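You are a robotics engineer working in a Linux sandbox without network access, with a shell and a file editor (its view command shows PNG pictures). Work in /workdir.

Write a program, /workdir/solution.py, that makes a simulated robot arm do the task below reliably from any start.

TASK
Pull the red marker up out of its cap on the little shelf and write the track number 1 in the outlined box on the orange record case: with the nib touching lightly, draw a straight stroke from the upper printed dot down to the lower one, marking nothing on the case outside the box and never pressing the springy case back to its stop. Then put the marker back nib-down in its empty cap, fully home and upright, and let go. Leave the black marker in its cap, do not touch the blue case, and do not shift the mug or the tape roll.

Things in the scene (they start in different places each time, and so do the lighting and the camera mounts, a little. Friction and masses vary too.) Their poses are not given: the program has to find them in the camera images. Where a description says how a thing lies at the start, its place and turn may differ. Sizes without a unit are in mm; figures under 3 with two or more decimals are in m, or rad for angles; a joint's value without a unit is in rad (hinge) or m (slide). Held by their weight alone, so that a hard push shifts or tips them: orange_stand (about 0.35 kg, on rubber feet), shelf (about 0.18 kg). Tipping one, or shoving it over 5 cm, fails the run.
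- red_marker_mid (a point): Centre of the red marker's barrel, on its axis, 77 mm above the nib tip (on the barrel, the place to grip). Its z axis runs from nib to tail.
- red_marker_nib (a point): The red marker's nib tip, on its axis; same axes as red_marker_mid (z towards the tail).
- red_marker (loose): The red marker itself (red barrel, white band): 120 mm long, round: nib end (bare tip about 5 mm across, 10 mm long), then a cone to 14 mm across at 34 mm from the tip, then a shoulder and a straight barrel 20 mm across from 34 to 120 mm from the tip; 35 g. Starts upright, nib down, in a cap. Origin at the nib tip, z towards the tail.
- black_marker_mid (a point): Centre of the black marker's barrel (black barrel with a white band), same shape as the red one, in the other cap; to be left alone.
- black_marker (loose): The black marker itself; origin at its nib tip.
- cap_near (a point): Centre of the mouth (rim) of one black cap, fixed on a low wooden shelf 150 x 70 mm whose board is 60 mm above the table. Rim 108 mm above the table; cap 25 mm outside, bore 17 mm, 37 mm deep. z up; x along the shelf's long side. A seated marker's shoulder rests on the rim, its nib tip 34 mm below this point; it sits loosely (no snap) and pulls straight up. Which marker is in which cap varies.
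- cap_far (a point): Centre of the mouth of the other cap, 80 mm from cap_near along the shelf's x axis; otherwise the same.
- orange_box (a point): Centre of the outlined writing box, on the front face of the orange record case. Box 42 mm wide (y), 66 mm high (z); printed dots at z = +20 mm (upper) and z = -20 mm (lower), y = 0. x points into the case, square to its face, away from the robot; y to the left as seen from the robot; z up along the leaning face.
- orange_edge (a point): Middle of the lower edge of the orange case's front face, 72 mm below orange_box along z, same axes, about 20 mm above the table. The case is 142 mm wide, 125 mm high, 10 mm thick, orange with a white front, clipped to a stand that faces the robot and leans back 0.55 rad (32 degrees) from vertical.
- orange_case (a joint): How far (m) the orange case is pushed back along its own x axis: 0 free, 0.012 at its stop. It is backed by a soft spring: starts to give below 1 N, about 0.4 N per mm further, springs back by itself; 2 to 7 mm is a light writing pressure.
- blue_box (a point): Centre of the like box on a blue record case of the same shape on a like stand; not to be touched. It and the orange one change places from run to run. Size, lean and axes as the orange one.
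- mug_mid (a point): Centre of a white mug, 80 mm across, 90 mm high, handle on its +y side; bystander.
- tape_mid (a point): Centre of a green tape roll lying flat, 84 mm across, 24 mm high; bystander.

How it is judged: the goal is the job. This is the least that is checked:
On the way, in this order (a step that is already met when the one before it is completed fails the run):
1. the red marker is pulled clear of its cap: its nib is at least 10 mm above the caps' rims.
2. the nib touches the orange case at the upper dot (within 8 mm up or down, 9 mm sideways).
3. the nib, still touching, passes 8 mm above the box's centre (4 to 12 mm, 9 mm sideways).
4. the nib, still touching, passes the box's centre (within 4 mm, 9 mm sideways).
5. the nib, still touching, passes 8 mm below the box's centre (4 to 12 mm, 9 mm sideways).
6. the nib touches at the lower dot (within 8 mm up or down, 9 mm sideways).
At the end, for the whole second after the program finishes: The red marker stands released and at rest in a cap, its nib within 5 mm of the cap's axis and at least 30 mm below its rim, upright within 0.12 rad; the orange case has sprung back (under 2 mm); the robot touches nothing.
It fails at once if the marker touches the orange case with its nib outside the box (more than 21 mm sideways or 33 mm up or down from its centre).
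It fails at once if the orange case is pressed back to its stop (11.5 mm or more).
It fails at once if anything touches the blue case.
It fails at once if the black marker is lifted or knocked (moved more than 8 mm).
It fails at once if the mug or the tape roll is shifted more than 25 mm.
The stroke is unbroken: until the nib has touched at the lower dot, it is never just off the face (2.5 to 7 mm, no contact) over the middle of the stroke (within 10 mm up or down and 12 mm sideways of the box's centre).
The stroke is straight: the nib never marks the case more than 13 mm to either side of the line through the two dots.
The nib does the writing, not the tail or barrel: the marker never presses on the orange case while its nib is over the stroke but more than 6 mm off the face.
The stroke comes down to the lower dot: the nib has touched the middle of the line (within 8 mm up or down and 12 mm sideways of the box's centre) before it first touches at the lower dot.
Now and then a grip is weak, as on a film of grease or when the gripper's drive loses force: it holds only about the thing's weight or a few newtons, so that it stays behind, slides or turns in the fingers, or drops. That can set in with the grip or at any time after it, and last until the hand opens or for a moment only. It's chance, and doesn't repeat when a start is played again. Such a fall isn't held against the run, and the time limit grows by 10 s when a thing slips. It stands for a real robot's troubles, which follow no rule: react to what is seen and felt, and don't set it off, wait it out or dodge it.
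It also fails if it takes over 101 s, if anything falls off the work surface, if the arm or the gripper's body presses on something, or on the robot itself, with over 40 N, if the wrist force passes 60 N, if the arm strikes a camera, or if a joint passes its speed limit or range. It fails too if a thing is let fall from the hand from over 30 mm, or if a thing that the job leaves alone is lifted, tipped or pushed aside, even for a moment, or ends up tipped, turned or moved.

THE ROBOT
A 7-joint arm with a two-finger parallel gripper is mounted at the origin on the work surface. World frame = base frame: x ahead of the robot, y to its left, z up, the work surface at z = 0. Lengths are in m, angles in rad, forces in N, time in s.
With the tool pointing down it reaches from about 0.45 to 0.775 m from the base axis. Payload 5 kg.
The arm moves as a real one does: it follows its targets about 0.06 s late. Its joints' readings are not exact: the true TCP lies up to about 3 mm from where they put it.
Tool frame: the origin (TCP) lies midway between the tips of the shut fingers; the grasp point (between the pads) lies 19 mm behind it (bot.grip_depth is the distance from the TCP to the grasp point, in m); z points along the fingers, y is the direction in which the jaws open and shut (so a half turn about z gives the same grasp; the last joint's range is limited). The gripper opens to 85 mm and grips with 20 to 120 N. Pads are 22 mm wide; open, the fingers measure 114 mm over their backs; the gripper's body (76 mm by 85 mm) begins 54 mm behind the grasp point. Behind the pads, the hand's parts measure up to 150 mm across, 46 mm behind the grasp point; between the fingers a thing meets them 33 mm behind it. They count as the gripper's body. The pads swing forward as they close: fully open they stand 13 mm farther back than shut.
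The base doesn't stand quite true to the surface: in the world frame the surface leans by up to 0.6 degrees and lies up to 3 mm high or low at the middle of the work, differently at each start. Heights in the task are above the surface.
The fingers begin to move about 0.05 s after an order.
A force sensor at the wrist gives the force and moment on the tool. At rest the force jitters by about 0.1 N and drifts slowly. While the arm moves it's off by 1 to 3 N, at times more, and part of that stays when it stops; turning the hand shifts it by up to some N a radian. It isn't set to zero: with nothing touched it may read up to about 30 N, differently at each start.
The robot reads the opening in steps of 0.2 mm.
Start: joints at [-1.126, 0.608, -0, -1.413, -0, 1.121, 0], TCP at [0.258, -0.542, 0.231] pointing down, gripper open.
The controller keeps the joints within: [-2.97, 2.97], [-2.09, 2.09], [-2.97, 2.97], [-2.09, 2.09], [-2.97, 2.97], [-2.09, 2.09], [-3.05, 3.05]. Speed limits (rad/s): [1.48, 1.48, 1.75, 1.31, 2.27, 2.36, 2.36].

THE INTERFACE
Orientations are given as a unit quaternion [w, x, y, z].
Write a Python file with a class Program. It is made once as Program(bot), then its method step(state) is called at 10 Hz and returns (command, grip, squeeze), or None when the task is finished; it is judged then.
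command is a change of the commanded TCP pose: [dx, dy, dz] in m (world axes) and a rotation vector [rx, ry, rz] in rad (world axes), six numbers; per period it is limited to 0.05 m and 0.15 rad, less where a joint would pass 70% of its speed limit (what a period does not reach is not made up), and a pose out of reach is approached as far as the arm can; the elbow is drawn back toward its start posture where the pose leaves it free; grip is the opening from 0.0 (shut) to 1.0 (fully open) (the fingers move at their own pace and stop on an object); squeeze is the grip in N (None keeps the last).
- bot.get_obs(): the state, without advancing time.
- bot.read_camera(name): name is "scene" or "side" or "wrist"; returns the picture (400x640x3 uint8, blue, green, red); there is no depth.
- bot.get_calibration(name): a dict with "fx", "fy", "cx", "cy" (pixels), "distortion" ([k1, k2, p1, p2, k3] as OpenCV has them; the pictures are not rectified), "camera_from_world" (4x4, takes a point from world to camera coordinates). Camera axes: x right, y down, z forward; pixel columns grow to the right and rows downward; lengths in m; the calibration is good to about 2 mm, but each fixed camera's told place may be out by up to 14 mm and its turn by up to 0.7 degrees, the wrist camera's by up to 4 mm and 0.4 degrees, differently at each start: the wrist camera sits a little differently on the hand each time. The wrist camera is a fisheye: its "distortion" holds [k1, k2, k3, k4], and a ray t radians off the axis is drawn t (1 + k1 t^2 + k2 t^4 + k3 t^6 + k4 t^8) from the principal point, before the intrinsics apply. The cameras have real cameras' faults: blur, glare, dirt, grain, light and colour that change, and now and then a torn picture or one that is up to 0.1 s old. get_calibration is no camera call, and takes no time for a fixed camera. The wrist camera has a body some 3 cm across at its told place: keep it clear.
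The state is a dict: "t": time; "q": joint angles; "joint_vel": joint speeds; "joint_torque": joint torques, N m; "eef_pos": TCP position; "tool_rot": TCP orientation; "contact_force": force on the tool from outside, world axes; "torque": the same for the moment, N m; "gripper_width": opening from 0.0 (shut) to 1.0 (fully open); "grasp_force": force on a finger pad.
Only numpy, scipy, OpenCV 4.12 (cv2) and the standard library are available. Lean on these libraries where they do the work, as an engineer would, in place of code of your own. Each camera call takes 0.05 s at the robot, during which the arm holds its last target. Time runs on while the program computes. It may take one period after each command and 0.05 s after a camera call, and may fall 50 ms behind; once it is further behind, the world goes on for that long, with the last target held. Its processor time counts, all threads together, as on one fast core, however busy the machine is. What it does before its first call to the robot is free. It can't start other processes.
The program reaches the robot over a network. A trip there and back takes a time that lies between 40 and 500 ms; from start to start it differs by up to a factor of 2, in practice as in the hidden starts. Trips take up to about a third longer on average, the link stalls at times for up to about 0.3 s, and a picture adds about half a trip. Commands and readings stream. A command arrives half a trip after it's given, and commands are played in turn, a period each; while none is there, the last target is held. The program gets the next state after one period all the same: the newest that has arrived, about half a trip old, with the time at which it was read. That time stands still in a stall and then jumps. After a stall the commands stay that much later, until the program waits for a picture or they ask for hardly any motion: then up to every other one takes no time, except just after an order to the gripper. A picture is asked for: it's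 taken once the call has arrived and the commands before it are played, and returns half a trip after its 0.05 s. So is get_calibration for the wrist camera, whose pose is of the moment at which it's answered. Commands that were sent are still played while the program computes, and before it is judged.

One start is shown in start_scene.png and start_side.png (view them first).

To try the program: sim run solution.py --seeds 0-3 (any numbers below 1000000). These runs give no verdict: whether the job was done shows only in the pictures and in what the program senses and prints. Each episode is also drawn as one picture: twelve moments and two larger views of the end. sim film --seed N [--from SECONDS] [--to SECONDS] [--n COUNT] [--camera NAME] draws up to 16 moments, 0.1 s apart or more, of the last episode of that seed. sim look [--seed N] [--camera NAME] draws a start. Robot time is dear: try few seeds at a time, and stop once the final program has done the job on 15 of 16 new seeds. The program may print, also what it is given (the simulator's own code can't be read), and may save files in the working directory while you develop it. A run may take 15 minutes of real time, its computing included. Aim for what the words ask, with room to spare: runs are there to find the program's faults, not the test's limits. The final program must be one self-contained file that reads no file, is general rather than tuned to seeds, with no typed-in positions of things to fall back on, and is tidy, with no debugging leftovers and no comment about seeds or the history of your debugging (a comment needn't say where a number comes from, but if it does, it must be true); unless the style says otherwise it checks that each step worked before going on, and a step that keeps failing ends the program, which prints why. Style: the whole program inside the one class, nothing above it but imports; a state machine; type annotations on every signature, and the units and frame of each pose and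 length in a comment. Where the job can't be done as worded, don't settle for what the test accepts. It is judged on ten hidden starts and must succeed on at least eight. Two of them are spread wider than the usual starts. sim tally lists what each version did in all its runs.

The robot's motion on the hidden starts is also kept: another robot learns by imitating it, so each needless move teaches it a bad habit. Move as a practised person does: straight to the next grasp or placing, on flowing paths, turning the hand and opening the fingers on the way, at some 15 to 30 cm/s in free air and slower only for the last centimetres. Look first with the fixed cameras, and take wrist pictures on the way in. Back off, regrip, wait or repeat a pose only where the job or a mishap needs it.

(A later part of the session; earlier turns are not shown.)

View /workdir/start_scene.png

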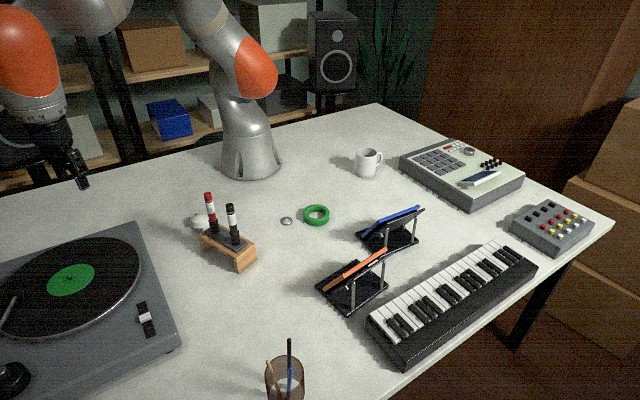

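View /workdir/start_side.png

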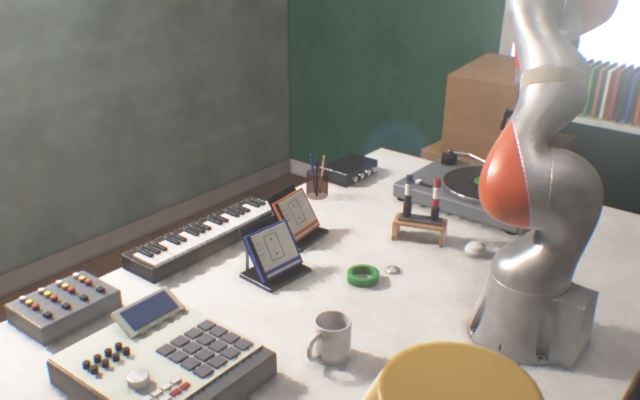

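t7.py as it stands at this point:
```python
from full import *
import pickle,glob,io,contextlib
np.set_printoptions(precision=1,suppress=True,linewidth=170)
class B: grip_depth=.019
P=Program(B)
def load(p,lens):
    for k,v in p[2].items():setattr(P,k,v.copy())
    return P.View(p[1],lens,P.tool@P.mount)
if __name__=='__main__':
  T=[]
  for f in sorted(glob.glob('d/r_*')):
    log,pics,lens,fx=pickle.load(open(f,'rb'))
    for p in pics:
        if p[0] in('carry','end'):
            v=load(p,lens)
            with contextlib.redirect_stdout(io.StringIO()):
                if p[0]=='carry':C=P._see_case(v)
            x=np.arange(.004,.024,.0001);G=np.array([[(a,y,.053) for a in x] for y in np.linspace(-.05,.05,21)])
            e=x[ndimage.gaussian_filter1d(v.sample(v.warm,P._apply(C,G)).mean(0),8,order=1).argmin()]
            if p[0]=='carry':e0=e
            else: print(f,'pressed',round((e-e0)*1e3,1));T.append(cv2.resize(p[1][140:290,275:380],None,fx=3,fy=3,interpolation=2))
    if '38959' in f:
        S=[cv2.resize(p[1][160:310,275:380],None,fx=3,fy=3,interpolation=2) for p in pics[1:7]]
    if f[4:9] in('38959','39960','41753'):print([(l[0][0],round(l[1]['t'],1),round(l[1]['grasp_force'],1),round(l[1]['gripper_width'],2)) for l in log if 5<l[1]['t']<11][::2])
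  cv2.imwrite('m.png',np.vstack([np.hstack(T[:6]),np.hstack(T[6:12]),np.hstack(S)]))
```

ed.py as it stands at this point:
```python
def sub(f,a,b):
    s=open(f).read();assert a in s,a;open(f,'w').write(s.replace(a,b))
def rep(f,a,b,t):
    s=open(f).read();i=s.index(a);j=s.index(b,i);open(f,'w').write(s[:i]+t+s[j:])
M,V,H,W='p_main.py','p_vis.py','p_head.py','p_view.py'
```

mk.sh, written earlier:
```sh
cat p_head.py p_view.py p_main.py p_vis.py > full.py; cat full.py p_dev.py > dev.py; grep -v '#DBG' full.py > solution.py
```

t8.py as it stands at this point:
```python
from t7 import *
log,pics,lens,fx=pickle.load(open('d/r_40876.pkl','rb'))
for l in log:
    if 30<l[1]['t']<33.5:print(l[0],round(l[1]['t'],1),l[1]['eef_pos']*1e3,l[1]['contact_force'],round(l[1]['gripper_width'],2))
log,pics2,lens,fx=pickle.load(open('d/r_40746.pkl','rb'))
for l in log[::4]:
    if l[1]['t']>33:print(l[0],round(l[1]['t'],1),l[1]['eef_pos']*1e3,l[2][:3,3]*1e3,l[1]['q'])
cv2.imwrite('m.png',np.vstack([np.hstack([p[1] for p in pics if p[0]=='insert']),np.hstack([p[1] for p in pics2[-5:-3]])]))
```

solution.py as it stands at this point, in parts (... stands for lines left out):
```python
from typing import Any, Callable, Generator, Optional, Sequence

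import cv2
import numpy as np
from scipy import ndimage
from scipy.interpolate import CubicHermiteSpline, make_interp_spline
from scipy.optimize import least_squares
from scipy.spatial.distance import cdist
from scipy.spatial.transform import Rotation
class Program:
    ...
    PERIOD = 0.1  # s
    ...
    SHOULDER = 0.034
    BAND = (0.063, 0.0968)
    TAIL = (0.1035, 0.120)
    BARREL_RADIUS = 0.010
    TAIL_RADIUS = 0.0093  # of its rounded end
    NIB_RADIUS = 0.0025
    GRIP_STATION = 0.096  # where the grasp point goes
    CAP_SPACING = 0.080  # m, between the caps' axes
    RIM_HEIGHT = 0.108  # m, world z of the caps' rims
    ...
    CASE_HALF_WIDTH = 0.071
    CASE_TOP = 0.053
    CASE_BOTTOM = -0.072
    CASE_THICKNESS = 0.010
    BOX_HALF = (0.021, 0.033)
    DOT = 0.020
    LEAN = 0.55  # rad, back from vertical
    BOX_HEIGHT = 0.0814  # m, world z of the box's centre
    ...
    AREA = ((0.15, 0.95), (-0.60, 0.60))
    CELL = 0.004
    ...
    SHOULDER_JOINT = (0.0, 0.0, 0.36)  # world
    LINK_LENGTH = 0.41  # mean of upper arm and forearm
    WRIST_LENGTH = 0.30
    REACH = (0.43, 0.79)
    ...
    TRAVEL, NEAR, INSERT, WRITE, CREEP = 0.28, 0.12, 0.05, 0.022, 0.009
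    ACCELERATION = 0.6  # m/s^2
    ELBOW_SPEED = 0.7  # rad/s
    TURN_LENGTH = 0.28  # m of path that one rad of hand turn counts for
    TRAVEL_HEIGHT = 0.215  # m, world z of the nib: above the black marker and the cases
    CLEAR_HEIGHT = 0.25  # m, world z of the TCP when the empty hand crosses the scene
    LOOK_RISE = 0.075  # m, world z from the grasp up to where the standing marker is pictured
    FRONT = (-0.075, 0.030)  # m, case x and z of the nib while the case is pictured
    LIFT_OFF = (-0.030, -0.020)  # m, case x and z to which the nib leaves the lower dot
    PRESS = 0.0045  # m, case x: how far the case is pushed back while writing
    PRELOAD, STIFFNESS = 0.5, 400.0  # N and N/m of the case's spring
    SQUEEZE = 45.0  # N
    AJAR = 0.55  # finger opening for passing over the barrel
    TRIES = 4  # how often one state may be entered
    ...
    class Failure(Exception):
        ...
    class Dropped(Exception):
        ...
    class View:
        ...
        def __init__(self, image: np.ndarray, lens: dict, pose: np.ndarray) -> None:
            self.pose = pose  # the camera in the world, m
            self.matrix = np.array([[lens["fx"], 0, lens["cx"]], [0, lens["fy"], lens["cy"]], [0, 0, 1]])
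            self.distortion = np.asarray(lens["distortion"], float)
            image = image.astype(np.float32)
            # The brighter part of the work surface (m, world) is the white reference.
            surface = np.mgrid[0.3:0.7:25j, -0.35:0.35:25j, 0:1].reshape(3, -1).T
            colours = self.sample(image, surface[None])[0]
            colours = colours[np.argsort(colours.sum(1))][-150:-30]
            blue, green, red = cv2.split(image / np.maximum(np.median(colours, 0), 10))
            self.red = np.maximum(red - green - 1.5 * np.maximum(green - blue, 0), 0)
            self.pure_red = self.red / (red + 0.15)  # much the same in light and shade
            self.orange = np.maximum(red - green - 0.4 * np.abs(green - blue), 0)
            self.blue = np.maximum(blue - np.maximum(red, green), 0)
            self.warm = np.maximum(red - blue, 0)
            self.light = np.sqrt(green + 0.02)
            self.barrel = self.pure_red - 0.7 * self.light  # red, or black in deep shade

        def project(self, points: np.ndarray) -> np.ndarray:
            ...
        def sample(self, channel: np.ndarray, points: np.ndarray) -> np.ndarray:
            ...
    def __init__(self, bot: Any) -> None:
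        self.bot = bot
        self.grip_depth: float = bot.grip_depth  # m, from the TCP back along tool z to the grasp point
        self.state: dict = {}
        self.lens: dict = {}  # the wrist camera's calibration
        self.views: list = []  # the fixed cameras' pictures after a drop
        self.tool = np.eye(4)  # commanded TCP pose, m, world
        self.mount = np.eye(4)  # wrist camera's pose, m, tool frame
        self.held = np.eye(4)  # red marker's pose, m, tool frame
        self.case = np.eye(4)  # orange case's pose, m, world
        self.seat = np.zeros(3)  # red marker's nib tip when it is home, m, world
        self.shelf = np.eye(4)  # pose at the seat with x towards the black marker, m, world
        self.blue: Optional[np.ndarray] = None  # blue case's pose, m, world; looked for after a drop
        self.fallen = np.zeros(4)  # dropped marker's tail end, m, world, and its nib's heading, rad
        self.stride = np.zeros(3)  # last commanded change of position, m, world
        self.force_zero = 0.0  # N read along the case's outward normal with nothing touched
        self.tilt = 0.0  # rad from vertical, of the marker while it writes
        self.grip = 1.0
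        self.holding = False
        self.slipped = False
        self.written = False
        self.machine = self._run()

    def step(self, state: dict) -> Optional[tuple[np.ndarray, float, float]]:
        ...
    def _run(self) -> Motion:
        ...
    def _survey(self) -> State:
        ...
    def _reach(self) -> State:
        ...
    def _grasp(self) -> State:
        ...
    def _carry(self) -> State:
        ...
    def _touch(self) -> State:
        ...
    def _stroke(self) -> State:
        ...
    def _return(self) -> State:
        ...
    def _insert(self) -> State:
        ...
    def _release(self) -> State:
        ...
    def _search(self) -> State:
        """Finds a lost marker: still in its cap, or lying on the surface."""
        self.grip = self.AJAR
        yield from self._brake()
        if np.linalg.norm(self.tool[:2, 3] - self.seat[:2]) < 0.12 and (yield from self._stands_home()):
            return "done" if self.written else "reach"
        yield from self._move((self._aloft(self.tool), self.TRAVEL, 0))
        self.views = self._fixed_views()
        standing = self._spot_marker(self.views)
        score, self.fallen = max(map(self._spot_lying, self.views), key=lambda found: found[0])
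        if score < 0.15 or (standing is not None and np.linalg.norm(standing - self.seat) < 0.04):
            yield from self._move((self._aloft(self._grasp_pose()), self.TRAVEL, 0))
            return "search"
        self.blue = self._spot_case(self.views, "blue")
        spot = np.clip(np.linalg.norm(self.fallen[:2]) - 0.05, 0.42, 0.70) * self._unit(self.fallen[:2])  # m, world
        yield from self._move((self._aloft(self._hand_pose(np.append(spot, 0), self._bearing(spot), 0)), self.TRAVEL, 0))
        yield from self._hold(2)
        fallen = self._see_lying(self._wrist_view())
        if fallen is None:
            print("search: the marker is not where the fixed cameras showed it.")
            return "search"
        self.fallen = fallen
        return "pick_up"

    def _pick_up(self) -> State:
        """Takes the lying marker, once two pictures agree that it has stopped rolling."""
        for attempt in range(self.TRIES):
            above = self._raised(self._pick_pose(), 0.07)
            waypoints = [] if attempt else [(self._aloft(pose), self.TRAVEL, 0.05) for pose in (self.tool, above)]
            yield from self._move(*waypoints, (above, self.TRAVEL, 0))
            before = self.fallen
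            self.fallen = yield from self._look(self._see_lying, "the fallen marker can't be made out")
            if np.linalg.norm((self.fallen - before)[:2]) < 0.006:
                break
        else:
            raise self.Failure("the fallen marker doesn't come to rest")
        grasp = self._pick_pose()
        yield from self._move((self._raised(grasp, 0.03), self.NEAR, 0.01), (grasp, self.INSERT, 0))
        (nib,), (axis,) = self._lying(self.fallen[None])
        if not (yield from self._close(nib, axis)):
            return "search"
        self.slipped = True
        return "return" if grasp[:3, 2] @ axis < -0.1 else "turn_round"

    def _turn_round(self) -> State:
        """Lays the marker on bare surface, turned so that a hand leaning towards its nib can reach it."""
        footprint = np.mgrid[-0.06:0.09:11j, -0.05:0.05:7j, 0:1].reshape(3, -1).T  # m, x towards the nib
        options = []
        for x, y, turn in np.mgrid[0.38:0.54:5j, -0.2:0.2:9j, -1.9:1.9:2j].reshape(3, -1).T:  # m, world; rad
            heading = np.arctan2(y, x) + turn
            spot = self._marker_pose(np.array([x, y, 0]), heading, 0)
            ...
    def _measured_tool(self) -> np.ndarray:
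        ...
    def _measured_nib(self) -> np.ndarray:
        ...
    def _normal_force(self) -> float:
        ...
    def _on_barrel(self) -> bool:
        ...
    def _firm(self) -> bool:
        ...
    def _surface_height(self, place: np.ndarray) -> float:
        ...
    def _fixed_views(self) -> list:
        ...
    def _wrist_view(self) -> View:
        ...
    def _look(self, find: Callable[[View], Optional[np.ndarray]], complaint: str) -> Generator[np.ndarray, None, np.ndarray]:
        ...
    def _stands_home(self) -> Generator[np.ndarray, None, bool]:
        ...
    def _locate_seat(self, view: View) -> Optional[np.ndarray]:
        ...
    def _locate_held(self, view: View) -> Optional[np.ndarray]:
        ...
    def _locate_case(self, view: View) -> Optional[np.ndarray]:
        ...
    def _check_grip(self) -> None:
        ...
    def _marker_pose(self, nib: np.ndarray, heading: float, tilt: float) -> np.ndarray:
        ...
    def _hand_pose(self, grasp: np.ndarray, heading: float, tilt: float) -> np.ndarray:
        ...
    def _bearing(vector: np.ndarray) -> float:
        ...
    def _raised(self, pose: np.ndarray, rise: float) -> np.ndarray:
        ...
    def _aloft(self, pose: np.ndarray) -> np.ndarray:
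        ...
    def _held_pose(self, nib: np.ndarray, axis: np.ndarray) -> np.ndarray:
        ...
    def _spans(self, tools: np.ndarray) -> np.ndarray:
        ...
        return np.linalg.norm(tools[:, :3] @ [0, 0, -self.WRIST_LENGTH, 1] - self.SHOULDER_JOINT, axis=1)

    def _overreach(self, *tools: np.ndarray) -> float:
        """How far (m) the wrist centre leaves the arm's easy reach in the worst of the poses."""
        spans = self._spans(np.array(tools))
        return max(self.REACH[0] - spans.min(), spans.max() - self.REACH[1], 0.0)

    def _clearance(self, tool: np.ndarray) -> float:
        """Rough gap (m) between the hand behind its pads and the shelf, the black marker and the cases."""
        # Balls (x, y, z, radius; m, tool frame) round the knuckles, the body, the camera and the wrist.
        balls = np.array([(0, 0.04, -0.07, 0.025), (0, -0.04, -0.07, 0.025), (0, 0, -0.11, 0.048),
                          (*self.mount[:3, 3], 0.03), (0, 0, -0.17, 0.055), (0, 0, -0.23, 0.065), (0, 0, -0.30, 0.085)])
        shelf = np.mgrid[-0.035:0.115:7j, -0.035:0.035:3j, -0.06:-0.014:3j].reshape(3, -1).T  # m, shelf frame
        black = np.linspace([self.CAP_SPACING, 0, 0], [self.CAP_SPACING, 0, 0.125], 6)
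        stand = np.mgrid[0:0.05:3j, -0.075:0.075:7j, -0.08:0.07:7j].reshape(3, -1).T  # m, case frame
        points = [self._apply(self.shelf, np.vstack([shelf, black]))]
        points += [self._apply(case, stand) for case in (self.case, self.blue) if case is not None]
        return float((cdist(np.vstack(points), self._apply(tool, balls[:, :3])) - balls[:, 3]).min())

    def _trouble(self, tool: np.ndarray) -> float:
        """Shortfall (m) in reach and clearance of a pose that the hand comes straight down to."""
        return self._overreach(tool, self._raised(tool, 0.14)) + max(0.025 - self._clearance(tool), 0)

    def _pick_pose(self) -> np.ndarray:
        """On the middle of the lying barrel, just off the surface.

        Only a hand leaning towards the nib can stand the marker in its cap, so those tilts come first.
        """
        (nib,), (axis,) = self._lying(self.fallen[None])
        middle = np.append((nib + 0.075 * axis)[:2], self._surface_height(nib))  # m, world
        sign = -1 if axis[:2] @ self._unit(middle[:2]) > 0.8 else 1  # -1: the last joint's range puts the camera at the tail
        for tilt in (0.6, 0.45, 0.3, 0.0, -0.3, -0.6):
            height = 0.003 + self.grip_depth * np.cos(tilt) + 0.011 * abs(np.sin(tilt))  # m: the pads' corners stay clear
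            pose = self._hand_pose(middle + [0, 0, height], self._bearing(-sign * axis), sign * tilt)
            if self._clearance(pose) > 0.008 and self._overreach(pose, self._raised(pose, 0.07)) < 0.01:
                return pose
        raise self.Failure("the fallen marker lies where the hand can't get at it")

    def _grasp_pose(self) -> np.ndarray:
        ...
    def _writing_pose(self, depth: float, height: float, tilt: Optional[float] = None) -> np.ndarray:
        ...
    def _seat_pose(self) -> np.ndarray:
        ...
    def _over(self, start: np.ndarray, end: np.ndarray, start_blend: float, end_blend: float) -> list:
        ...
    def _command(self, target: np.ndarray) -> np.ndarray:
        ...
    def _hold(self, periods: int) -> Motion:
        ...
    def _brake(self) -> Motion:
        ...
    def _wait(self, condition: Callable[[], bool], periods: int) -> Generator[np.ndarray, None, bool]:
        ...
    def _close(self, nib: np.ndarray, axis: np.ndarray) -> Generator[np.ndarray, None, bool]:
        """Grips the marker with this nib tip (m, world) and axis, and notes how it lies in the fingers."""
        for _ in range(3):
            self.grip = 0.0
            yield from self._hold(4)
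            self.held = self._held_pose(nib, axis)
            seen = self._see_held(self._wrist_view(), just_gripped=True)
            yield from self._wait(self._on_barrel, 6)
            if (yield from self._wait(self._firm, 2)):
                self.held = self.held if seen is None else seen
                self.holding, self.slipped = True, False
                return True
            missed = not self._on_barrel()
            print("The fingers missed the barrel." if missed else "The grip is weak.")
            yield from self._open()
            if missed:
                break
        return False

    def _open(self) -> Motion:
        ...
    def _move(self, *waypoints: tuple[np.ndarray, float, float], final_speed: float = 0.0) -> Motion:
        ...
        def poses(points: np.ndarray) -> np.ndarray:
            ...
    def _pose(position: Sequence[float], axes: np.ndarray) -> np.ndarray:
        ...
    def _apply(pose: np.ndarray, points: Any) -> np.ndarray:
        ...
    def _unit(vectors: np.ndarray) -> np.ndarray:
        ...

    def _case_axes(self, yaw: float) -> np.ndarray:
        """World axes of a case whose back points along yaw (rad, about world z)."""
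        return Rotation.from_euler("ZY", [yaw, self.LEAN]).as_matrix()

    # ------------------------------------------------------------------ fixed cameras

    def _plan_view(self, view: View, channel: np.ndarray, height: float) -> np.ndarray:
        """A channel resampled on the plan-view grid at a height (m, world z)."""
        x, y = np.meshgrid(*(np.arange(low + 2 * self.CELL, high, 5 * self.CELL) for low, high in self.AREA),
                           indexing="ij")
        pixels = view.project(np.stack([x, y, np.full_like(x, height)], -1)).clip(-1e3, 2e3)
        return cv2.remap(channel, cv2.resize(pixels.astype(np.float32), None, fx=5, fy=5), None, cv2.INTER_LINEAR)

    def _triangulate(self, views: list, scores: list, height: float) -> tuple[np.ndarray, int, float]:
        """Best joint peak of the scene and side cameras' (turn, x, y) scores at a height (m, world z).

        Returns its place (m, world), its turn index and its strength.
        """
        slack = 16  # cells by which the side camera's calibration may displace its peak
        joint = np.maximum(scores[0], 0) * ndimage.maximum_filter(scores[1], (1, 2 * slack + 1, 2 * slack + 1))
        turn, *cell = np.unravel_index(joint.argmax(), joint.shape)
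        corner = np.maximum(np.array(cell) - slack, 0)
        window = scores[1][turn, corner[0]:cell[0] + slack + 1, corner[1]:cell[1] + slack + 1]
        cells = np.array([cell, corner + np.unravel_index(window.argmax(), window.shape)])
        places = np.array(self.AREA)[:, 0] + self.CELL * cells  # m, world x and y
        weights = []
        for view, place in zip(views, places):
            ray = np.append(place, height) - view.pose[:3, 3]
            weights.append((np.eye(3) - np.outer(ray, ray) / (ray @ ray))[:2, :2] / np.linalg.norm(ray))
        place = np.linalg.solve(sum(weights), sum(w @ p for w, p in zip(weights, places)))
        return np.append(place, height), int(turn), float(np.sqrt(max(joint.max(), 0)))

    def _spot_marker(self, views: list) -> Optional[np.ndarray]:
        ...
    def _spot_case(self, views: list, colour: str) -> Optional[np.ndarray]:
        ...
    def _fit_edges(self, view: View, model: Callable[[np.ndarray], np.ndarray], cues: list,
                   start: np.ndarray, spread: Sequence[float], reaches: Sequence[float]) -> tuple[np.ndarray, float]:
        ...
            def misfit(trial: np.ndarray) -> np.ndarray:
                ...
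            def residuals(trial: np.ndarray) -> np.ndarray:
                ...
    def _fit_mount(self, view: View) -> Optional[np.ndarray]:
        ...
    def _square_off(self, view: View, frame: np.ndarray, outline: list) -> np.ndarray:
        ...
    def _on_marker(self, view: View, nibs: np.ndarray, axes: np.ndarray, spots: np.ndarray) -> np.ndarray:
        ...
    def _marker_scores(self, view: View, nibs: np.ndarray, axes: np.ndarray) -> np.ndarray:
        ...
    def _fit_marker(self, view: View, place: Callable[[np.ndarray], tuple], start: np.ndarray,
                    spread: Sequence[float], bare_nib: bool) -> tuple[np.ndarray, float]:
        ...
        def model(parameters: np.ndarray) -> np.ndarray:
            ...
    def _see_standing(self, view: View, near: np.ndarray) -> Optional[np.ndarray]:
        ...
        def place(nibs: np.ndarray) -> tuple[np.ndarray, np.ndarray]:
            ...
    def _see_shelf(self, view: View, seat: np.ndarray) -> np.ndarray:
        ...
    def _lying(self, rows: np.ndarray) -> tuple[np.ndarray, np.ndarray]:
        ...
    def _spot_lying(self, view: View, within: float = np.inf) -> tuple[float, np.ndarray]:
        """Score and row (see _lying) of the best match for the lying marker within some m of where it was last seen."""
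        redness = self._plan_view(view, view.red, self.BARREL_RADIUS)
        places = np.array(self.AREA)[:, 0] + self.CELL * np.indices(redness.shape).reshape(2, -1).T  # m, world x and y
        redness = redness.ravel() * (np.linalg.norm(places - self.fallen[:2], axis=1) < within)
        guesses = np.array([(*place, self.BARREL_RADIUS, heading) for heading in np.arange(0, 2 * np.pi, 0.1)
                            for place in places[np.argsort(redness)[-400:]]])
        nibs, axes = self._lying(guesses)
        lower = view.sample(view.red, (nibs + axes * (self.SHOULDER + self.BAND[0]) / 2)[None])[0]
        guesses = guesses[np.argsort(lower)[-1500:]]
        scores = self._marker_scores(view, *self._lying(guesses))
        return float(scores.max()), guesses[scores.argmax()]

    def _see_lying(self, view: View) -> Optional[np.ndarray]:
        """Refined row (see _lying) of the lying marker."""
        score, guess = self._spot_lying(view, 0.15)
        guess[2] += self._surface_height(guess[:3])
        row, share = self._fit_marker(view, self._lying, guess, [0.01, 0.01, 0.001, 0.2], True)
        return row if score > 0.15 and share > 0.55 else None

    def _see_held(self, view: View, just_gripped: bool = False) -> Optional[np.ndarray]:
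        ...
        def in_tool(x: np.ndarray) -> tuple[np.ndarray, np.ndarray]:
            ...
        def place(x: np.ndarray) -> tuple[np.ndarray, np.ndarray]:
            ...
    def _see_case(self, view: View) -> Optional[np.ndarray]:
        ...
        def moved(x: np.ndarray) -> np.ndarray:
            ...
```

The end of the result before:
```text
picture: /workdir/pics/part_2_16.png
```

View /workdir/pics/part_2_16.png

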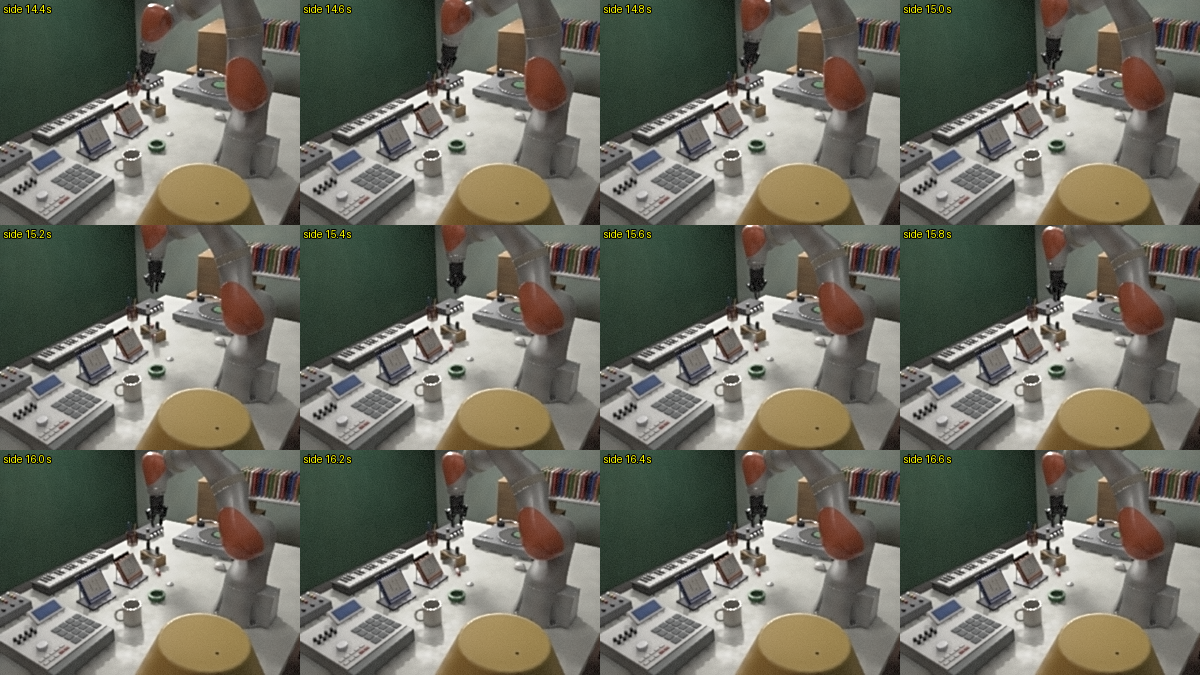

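```bash
cd /workdir; sim film --seed 16 --from 25 --to 28.5 --n 12 --camera scene; cat > t8.py <<'E'
from t7 import *
log,pics,lens,fx=pickle.load(open('d/r_40876.pkl','rb'));T=[]
for p in [pics[i] for i in (0,3,5,6,7,8,9,13,14)]:
    v=load(p,lens);o=p[1].copy();cv2.putText(o,p[0],(10,20),0,.7,(0,255,255))
    cv2.circle(o,v.project(pics[3][2]['seat']+[0,0,.034]).astype(int).tolist(),4,(0,255,0));T.append(o)
cv2.imwrite('m.png',np.vstack([np.hstack(T[i:i+3]) for i in(0,3,6)]))
E
python3 t8.py
```

View /workdir/m.png

View /workdir/pics/part_3_16.png

```text
picture: /workdir/pics/part_3_16.png
```

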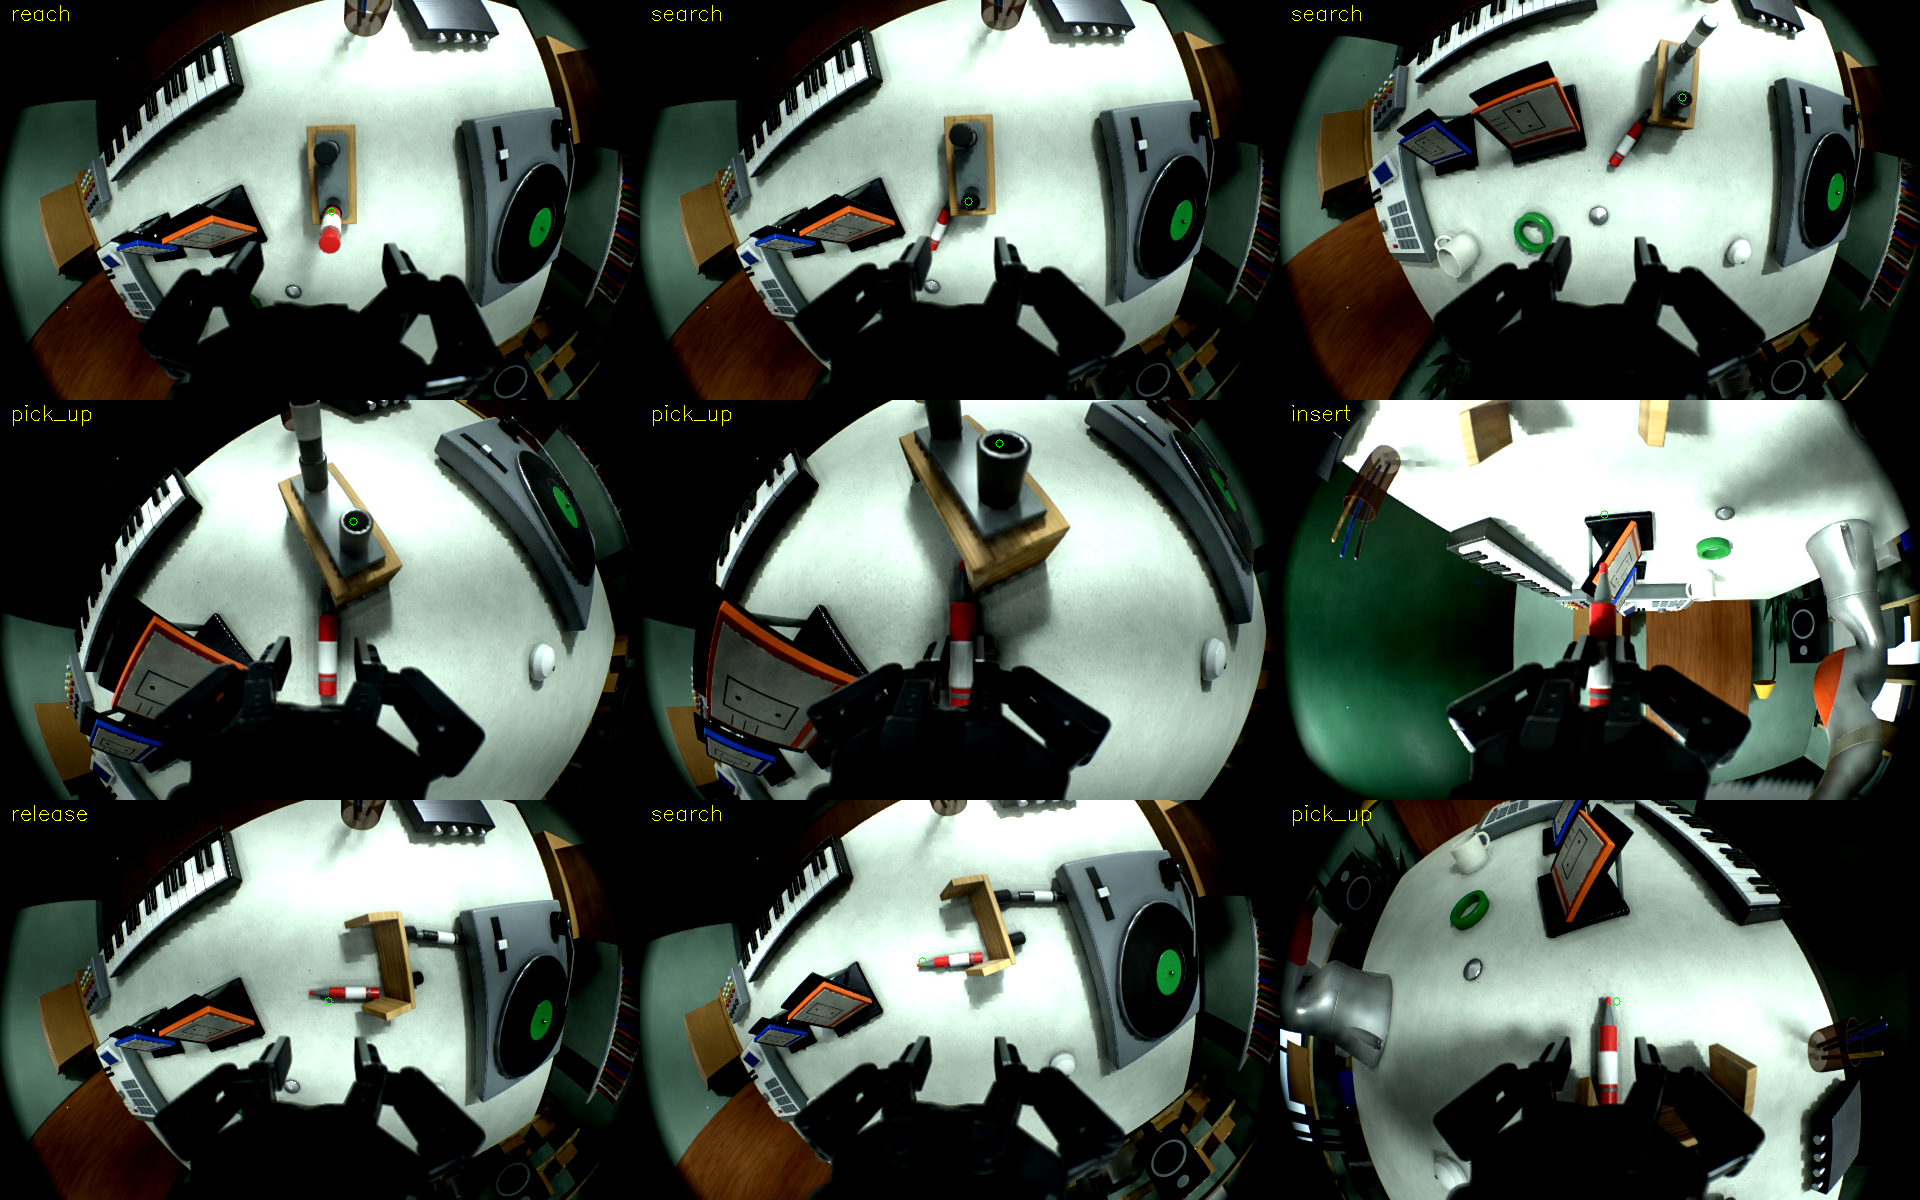

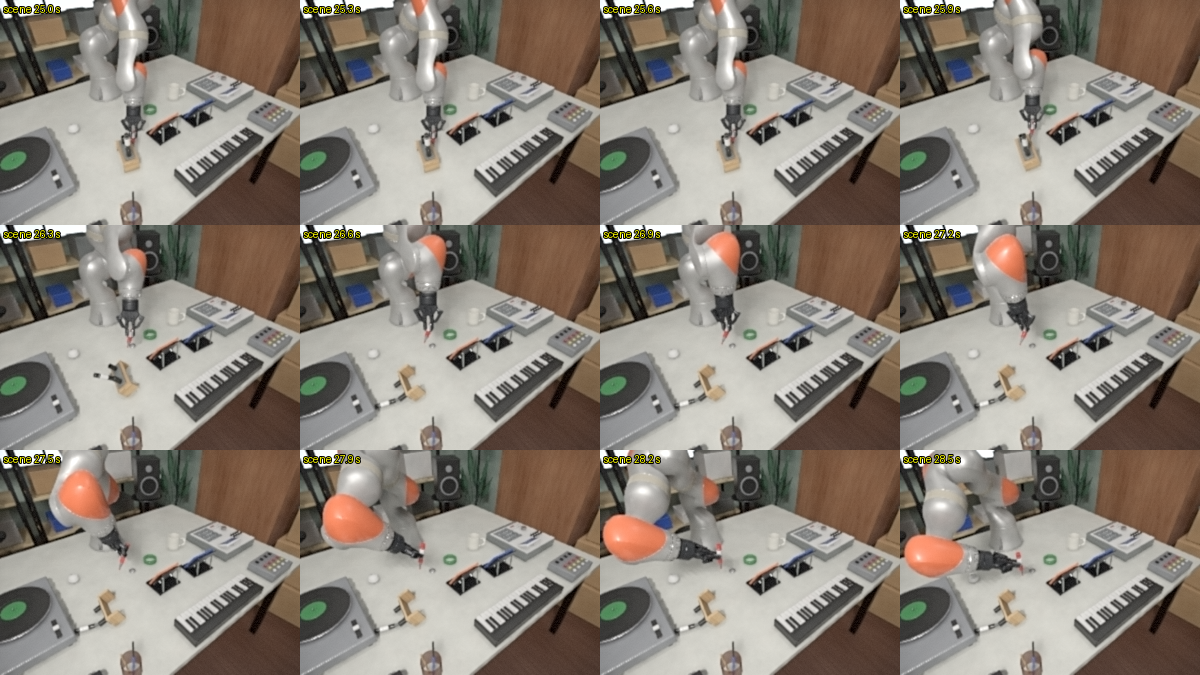

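```bash
cd /workdir; python3 - <<'E'
from ed import *
sub(W,'''            self.warm =''','''            self.green = (green - np.maximum(red, blue)) / (green + 0.15)
            self.warm =''')
sub(V,'''        places = np.array(self.AREA)[:, 0] + self.CELL * np.indices(redness.shape).reshape(2, -1).T  # m, world x and y
''','''        places = self._places(np.indices(redness.shape).reshape(2, -1).T)
''')
sub(V,'''        places = np.array(self.AREA)[:, 0] + self.CELL * cells  # m, world x and y
''','''        places = self._places(cells)
''')
sub(V,'''    def _plan_view''','''    def _places(self, cells: np.ndarray) -> np.ndarray:
        """World x and y (m) of plan-view cells."""
        return np.array(self.AREA)[:, 0] + self.CELL * cells

    def _plan_view''')
sub(V,'''        row, share = self._fit_marker(view, self._lying, guess, [0.01, 0.01, 0.001, 0.2], True)
''','''        # The colours are nearly the same end for end, so the edges decide which way it points.
        _, (axis,) = self._lying(guess[None])
        flipped = guess + np.append(2 * (np.mean(self.BAND) - np.mean(self.TAIL)) * axis, np.pi)
        row, share = max((self._fit_marker(view, self._lying, start, [0.01, 0.01, 0.001, 0.2], True)
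                          for start in (guess, flipped)), key=lambda fit: fit[1])
''')
sub(M,'''        fallen = self._see_lying(self._wrist_view())
''','''        view = self._wrist_view()
        tape = self._places(np.argwhere(ndimage.binary_opening(self._plan_view(view, view.green, 0.02) > 0.3)))
        self.tape = np.column_stack([tape, np.full(len(tape), 0.02)])
        fallen = self._see_lying(view)
''')
sub(M,'''        self.fallen = np.zeros(4)''','''        self.tape = np.zeros((0, 3))  # points on the tape roll, m, world; likewise
        self.fallen = np.zeros(4)''')
sub(M,'''        for attempt in range(self.TRIES):
            above = self._raised(self._pick_pose(), 0.07)
            waypoints = [] if attempt else [(self._aloft(pose), self.TRAVEL, 0.05) for pose in (self.tool, above)]
''','''        self.grip = self.NARROW
        for attempt in range(self.TRIES):
            above = self._raised(self._pick_pose(), 0.07)
            far = attempt == 0 or above[:3, 1] @ self.tool[:3, 1] < 0.9
            waypoints = [(self._aloft(pose), self.TRAVEL, 0.05) for pose in (self.tool, above) if far]
''')
sub(H,'    TRIES =','    NARROW = 0.40  # finger opening beside a lying marker\n    TRIES =')
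sub(M,'''        self.slipped = True
        return "return" if''','''        self.slipped = True
        # An end that lies under the shelf or a case is drawn out along the barrel before lifting.
        outline = self._obstacles()[:, :2]
        ends = np.array([nib, nib + self.TAIL[1] * axis])  # m, world
        slide = max((0, 0.02, -0.02, 0.04, -0.04, 0.06, -0.06),  # m along the axis
                    key=lambda slide: min(cdist((ends + slide * axis)[:, :2], outline).min(), 0.025))
        if slide:
            out = self._pose(grasp[:3, 3] + slide * axis + [0, 0, 0.008], grasp[:3, :3])
            yield from self._move((out, self.INSERT, 0))
        return "return" if''')
rep(M,'    def _clearance','    def _trouble','''    def _obstacles(self) -> np.ndarray:
        """Points (m, world) on the shelf, the black marker and the cases."""
        shelf = np.mgrid[-0.035:0.115:9j, -0.035:0.035:5j, -0.06:-0.014:3j].reshape(3, -1).T  # m, shelf frame
        black = np.linspace([self.CAP_SPACING, 0, 0], [self.CAP_SPACING, 0, 0.125], 6)
        stand = np.mgrid[0:0.05:3j, -0.075:0.075:7j, -0.08:0.07:7j].reshape(3, -1).T  # m, case frame
        cases = [self._apply(case, stand) for case in (self.case, self.blue) if case is not None]
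        return np.vstack([self._apply(self.shelf, np.vstack([shelf, black])), *cases])

    def _clearance(self, tool: np.ndarray) -> float:
        """Rough gap (m) between the hand and the things round it."""
        # Balls (x, y, z, radius; m, tool frame) round the pads, the knuckles, the camera, the body and the wrist.
        balls = np.array([(0, 0.02, -0.015, 0.003), (0, -0.02, -0.015, 0.003), (0, 0.04, -0.07, 0.025),
                          (0, -0.04, -0.07, 0.025), (*self.mount[:3, 3], 0.03), (0, 0, -0.11, 0.048),
                          (0, 0, -0.17, 0.055), (0, 0, -0.23, 0.065), (0, 0, -0.30, 0.085)])
        distances = cdist(np.vstack([self._obstacles(), self.tape]), self._apply(tool, balls[:, :3]))
        return float((distances - balls[:, 3]).min())

''')
rep(M,'        middle = np.append((nib + 0.075','            if self._clearance(pose) > 0.008','''        sign = -1 if axis[:2] @ self._unit(nib[:2]) > 0.8 else 1  # -1: the last joint's range puts the camera at the tail
        for tilt, station in product((0.6, 0.45, 0.3, 0.0, -0.3, -0.6), (0.075, 0.090, 0.060, 0.105, 0.048)):  # rad; m, marker z
            height = 0.003 + self.grip_depth * np.cos(tilt) + 0.011 * abs(np.sin(tilt))  # m: the pads' corners stay clear
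            point = np.append((nib + station * axis)[:2], self._surface_height(nib) + height)  # m, world
            pose = self._hand_pose(point, self._bearing(-sign * axis), sign * tilt)
''')
sub(M,'On the middle of the lying barrel','On the lying barrel')
sub(H,'from typing','from itertools import product\nfrom typing')
E
sh mk.sh; cat dev.py drop_tail.py > dev2.py; sim run dev2.py --seeds 16,17,21,22,23,24 > o.txt; grep -vE '^    (stroke \[|lying|held|face|case|mount|-- .* (survey|touch|stroke))|printed' o.txt | sed 's/peaks.*limit)//'
```

```text
seed 16: stopped at 25.65 s: the force at the wrist passed 60 N (25.65 s, 1.08 s of it while the program computed)
  : {'wrist_N': 61.87, 'joint_speed': 0.69}
    -- 0.0 reach
    standing [ 571.9 -182.4   73.9] 0.57 0.93
    -- 5.2 grasp
    -- 6.0 carry
    nib moved [ 0.   0.3 -0.1]
    -- 13.2 return
    -- 15.5 insert
    insert: the marker has left the fingers.
    -- 15.5 search
    standing [ 559.  -185.3   74.9] 0.09 0.2
    standing [ 537.9 -178.1   75. ] 0.09 0.16
       fit [ 408.   -62.4   13.2 1460.7] 1.0
    -- 20.4 pick_up
    pick 0.083 1 0.6
    off [ 9.8 -2.2  5. ] 0.001449717438290884
       fit [ 408.5  -63.3   12.7 1469.3] 0.87
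    pick 0.084 1 0.6
seed 17: ran (63.6 s, 1.38 s of it while the program computed)
  : {'wrist_N': 8.01, 'joint_speed': 0.61}
    -- 0.0 reach
    standing [ 408.3 -319.    73. ] 0.55 0.91
    -- 4.7 grasp
    -- 5.6 carry
    carry: the grip has weakened.
    -- 8.0 return
    return: the marker has left the fingers.
    -- 10.0 search
    standing [ 387.6 -310.6   69.6] 0.18 0.39
    standing [ 364.3 -281.1   69.6] 0.18 0.36
       fit [ 334.2 -253.5    8.7  744.3] 0.97
    -- 15.3 pick_up
    pick 0.009 1 0.0
       fit [ 333.8 -249.1    8.   711. ] 0.9
    pick 0.011 1 0.0
    -- 20.9 turn_round
    -- 27.0 pick_up
    pick 0.059 1 0.6
       fit [ 558.6 -117.9    9.  4138.2] 0.87
    pick 0.062 1 0.6
    -- 32.6 return
    -- 35.8 insert
        [ -9.7   1.4  87.7 317.8] [ -8.6   0.1  83.2 410.9] 0.16
        [-17.7   1.4  89.7 567.8] [-16.    0.   88.2 585.6] 0.3
        [-25.7   1.4  91.7 617.8] [-21.4  -0.3  90.  627.3] 0.3
        [ -9.7   1.4  83.7 467.8] [ -8.8   0.6  83.  569. ] 0.27
        [-21.7   1.4  91.7 517.8] [-18.3  -0.1  89.4 595.7] 0.27
    nib moved [-0.7 -0.6  1.4]
    -- 38.9 release
    -- 42.2 reach
    standing [ 406.7 -319.    68.7] 0.55 0.91
    -- 43.9 grasp
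    -- 44.8 carry
    nib moved [ 0.4  0.1 -1. ]
    -- 54.1 return
    -- 57.9 insert
    nib moved [ 0.5  0.  -0.1]
    -- 60.0 release
    standing [ 406.4 -318.9   67.7] 0.52 0.91
    The 1 is written and the marker is back in its cap.
    d/r_40746.pkl min grip (0.0, 9.575) max|q| [1.29, 1.08, 0.48, 2.04, 0.68, 1.54, 2.35]
seed 21: stopped at 55.11 s: the force at the wrist passed 60 N (55.11 s, 2.52 s of it while the program computed)
  : {'wrist_N': 60.47, 'joint_speed': 0.67}
    -- 0.0 reach
    standing [ 424.8 -367.6   73.4] 0.51 0.91
    -- 5.0 grasp
    -- 6.1 carry
    carry: the grip has weakened.
    -- 8.2 return
    return: the marker has left the fingers.
    -- 8.2 search
       fit [ 398.5  -62.5   12.9 4984.8] 1.0
    -- 12.0 pick_up
    pick 0.093 1 0.0
       fit [ 414.7 -125.2   13.9 8164.7] 0.68
    pick 0.037 1 0.6
    off [20.3 -5.2 10.9] 0.0010982435346754158
       fit [ 397.3  -60.7   12.9 4988. ] 0.77
    pick 0.093 1 0.0
    off [ 9.2 -4.   4.8] 0.0007613468250551211
       fit [ 396.1  -64.    12.7 4993.5] 0.74
    pick 0.094 1 0.0
    -- 29.9 turn_round
    -- 34.1 pick_up
    pick 0.045 1 0.6
       fit [ 477.4 -115.    12.4 4167.8] 0.84
    pick 0.054 1 0.6
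       fit [ 483.4 -119.6   12.4 4078.6] 0.81
    pick 0.044 1 0.6
       fit [ 482.9 -119.3   12.5 4092.1] 0.77
    pick 0.045 1 0.6
    -- 43.2 return
    -- 46.4 insert
        [ -22.2   -0.    63.1 1768.2] [ -21.9    0.7   64.6 1626.4] 0.26
        [ -26.2   -0.    65.1 1668.2] [ -26.6    0.4   62.  1643.4] 0.23
        [-10.2  -0.   79.1 768.2] [-10.    0.2  76.5 766.5] 0.45
        [-14.2  -0.   59.1 168.2] [-14.1  -0.   59.3 168.3] 0.02
        [-18.2  -0.   75.1 818.2] [-15.8   0.   77.2 815.2] 0.39
    nib moved [-5.7  0.2  4.4]
    The marker has moved in the fingers.
    -- 48.4 insert
        [-14.    0.2  84.5 666.5] [-13.    0.1  84.4 696.8] 0.16
        [-10.    0.2  78.5 766.5] [-10.7   0.5  76.4 782. ] 0.39
        [-18.    0.2  78.5 916.5] [-19.1   0.3  75.5 975. ] 0.45
        [-18.    0.2  92.5 566.5] [-18.7   0.4  95.4 643.6] 0.09
        [-10.    0.2  78.5 616.5] [ -8.8   0.6  76.1 749.6] 0.42
    nib moved [ 5.9  0.  -3.9]
    The marker has moved in the fingers.
    -- 50.4 insert
        [-11.1   0.3  85.5 625. ] [-10.6   0.   83.6 660.9] 0.2
        [-11.1   0.3  79.5 775. ] [ -7.8   0.4  76.2 722.9] 0.48
        [-15.1   0.3  85.5 675. ] [-14.2  -0.1  84.8 683.9] 0.23
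        [-15.1   0.3  91.5 525. ] [-17.2   0.5  90.8 570.5] 0.14
        [-15.1   0.3  79.5 825. ] [-14.2   0.1  76.9 839.4] 0.42
    nib moved [-7.2  0.2  4.2]
    The marker has moved in the fingers.
    -- 52.5 insert
        [-11.8   0.4  84.2 622.9] [-11.5  -0.   83.5 608.1] 0.16
        [ -7.8   0.4  78.2 722.9] [ -8.7   0.6  76.1 754.8] 0.45
        [   0.2    0.4  114.2 1322.9] [   0.4    1.7  115.8 1327. ] 0.06
        [ -7.8   0.4  84.2 572.9] [ -8.2   0.2  82.3 574. ] 0.18
        [ -3.8   0.4  78.2 622.9] [ -5.2   0.5  78.6 606.8] 0.23
    nib moved [ 1.2  0.2 -0.9]
    insert: the marker is blocked.
seed 22: ran (67.75 s, 1.61 s of it while the program computed)
  : {'wrist_N': 8.49, 'joint_speed': 0.63}
    -- 0.0 reach
    standing [ 502.2 -345.    73.1] 0.42 0.91
    -- 4.4 grasp
    -- 5.5 carry
    carry: the grip has weakened.
    -- 7.6 return
    return: the marker has left the fingers.
    -- 7.7 search
       fit [ 389.5   -3.    11.6 5474.1] 1.0
    -- 10.7 pick_up
    pick 0.111 1 0.0
       fit [ 432.6  -51.6   11.7 8641.9] 0.68
    pick 0.113 1 0.6
    off [ 8.7 -1.3  4.5] 0.00141859815113848
       fit [ 385.7   -2.    11.8 5480.9] 0.71
    pick 0.109 1 0.0
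    off [ 6.7 -1.7  3.4] 0.0009666769591988762
       fit [ 388.    -6.4   11.8 5475.2] 0.68
    pick 0.113 1 0.0
    -- 27.2 turn_round
    -- 33.0 pick_up
    pick 0.1 1 0.6
       fit [ 514.   -34.6   11.8 1927.1] 0.77
    pick 0.099 1 0.6
    -- 38.3 return
    -- 42.0 insert
        [-15.9   0.4  92.7 313.7] [-17.7   1.   93.  368.4] 0.14
        [-11.9   0.4  84.7 413.7] [-10.4   0.2  83.8 500. ] 0.25
        [-23.9   0.4  90.7 563.7] [-21.4  -0.5  88.  592.6] 0.25
        [-11.9   0.4  78.7 563.7] [-10.6   0.6  76.6 684.8] 0.3
        [-19.9   0.4  94.7 413.7] [-17.5  -0.2  87.4 547. ] 0.25
    nib moved [-1.1  0.1  1.6]
    -- 45.2 release
    -- 48.5 reach
    standing [ 502.6 -345.5   71.2] 0.52 0.89
    -- 50.1 grasp
    -- 50.9 carry
    nib moved [ 1.5 -0.1  1.5]
    -- 59.2 return
    -- 62.4 insert
    nib moved [ 0.8  0.2 -0.1]
    -- 64.3 release
    standing [ 502.4 -345.1   70.9] 0.51 0.89
    The 1 is written and the marker is back in its cap.
    d/r_41364.pkl min grip (0.0, 7.2583) max|q| [1.13, 1.14, 0.41, 2.09, 0.51, 1.69, 2.68]
seed 23: ran (62.88 s, 1.44 s of it while the program computed)
  : {'wrist_N': 8.16, 'joint_speed': 0.51}
    -- 0.0 reach
    standing [ 446.3 -356.5   73.8] 0.34 0.91
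    -- 4.6 grasp
    -- 5.6 carry
    carry: the grip has weakened.
    -- 7.1 return
    return: the marker has left the fingers.
    -- 7.5 search
       fit [ 387.2 -116.8   12.9 5290.5] 0.9
    -- 11.0 pick_up
    pick 0.094 1 0.0
       fit [ 381.5 -120.3   12.4 5397.6] 0.74
    pick 0.09 1 0.0
       fit [ 381.6 -120.2   12.1 5391.6] 0.77
    pick 0.09 1 0.0
    -- 17.5 turn_round
    -- 23.2 pick_up
    pick 0.092 1 0.6
       fit [ 505.3 -135.8   12.6 1688.1] 0.71
    pick 0.091 1 0.6
    -- 28.8 return
    -- 34.4 insert
    nib moved [-0.7 -0.1 -0.2]
    -- 37.5 release
    -- 40.8 reach
    standing [ 445.8 -357.6   74.1] 0.28 0.84
    -- 42.6 grasp
    -- 43.5 carry
    nib moved [0.4 0.1 0.9]
    -- 53.2 return
    -- 57.2 insert
    nib moved [-0.7  0.1  0.1]
    -- 59.2 release
    standing [ 446.  -358.1   74.2] 0.27 0.84
    The 1 is written and the marker is back in its cap.
    d/r_40459.pkl min grip (0.0, 7.0583) max|q| [1.23, 1.05, 0.33, 2.04, 0.8, 1.84, 2.41]
seed 24: ran (45.09 s, 1.02 s of it while the program computed)
  : {'wrist_N': 5.54, 'joint_speed': 0.61}
    -- 0.0 reach
    standing [ 516.5 -326.4   73.5] 0.4 0.73
    -- 5.5 grasp
    The grip is weak.
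    -- 8.5 carry
    nib moved [-1.  -0.1  0.7]
    -- 16.9 return
    return: the marker has left the fingers.
    -- 18.9 search
    standing [ 502.1 -322.    67. ] 0.13 0.3
    standing [ 501.9 -322.3   67. ] 0.12 0.3
       fit [ 357.4 -136.     6.6 3256.6] 1.0
    -- 25.1 pick_up
    pick 0.066 1 0.6
    off [ 6.9 -2.3  3.8] 0.001770850042704904
       fit [ 355.3 -135.     6.6 3277.1] 0.77
    pick 0.07 1 0.6
    -- 32.3 return
    -- 36.0 insert
    nib moved [-0.5  0.   1.1]
    -- 39.2 release
    standing [ 513.2 -325.8   66.9] 0.37 0.77
    The 1 is written and the marker is back in its cap.
    d/r_41810.pkl min grip (0.0, 18.475) max|q| [1.13, 1.14, 0.37, 2.09, 0.63, 1.68, 2.86]
seed 16 drawn, picture: /workdir/pics/film_48_16.png
seed 17 drawn, picture: /workdir/pics/film_48_17.png
seed 21 drawn, picture: /workdir/pics/film_48_21.png
seed 22 drawn, picture: /workdir/pics/film_48_22.png
seed 23 drawn, picture: /workdir/pics/film_48_23.png
seed 24 drawn, picture: /workdir/pics/film_48_24.png
6 run
```

View /workdir/pics/film_48_16.png

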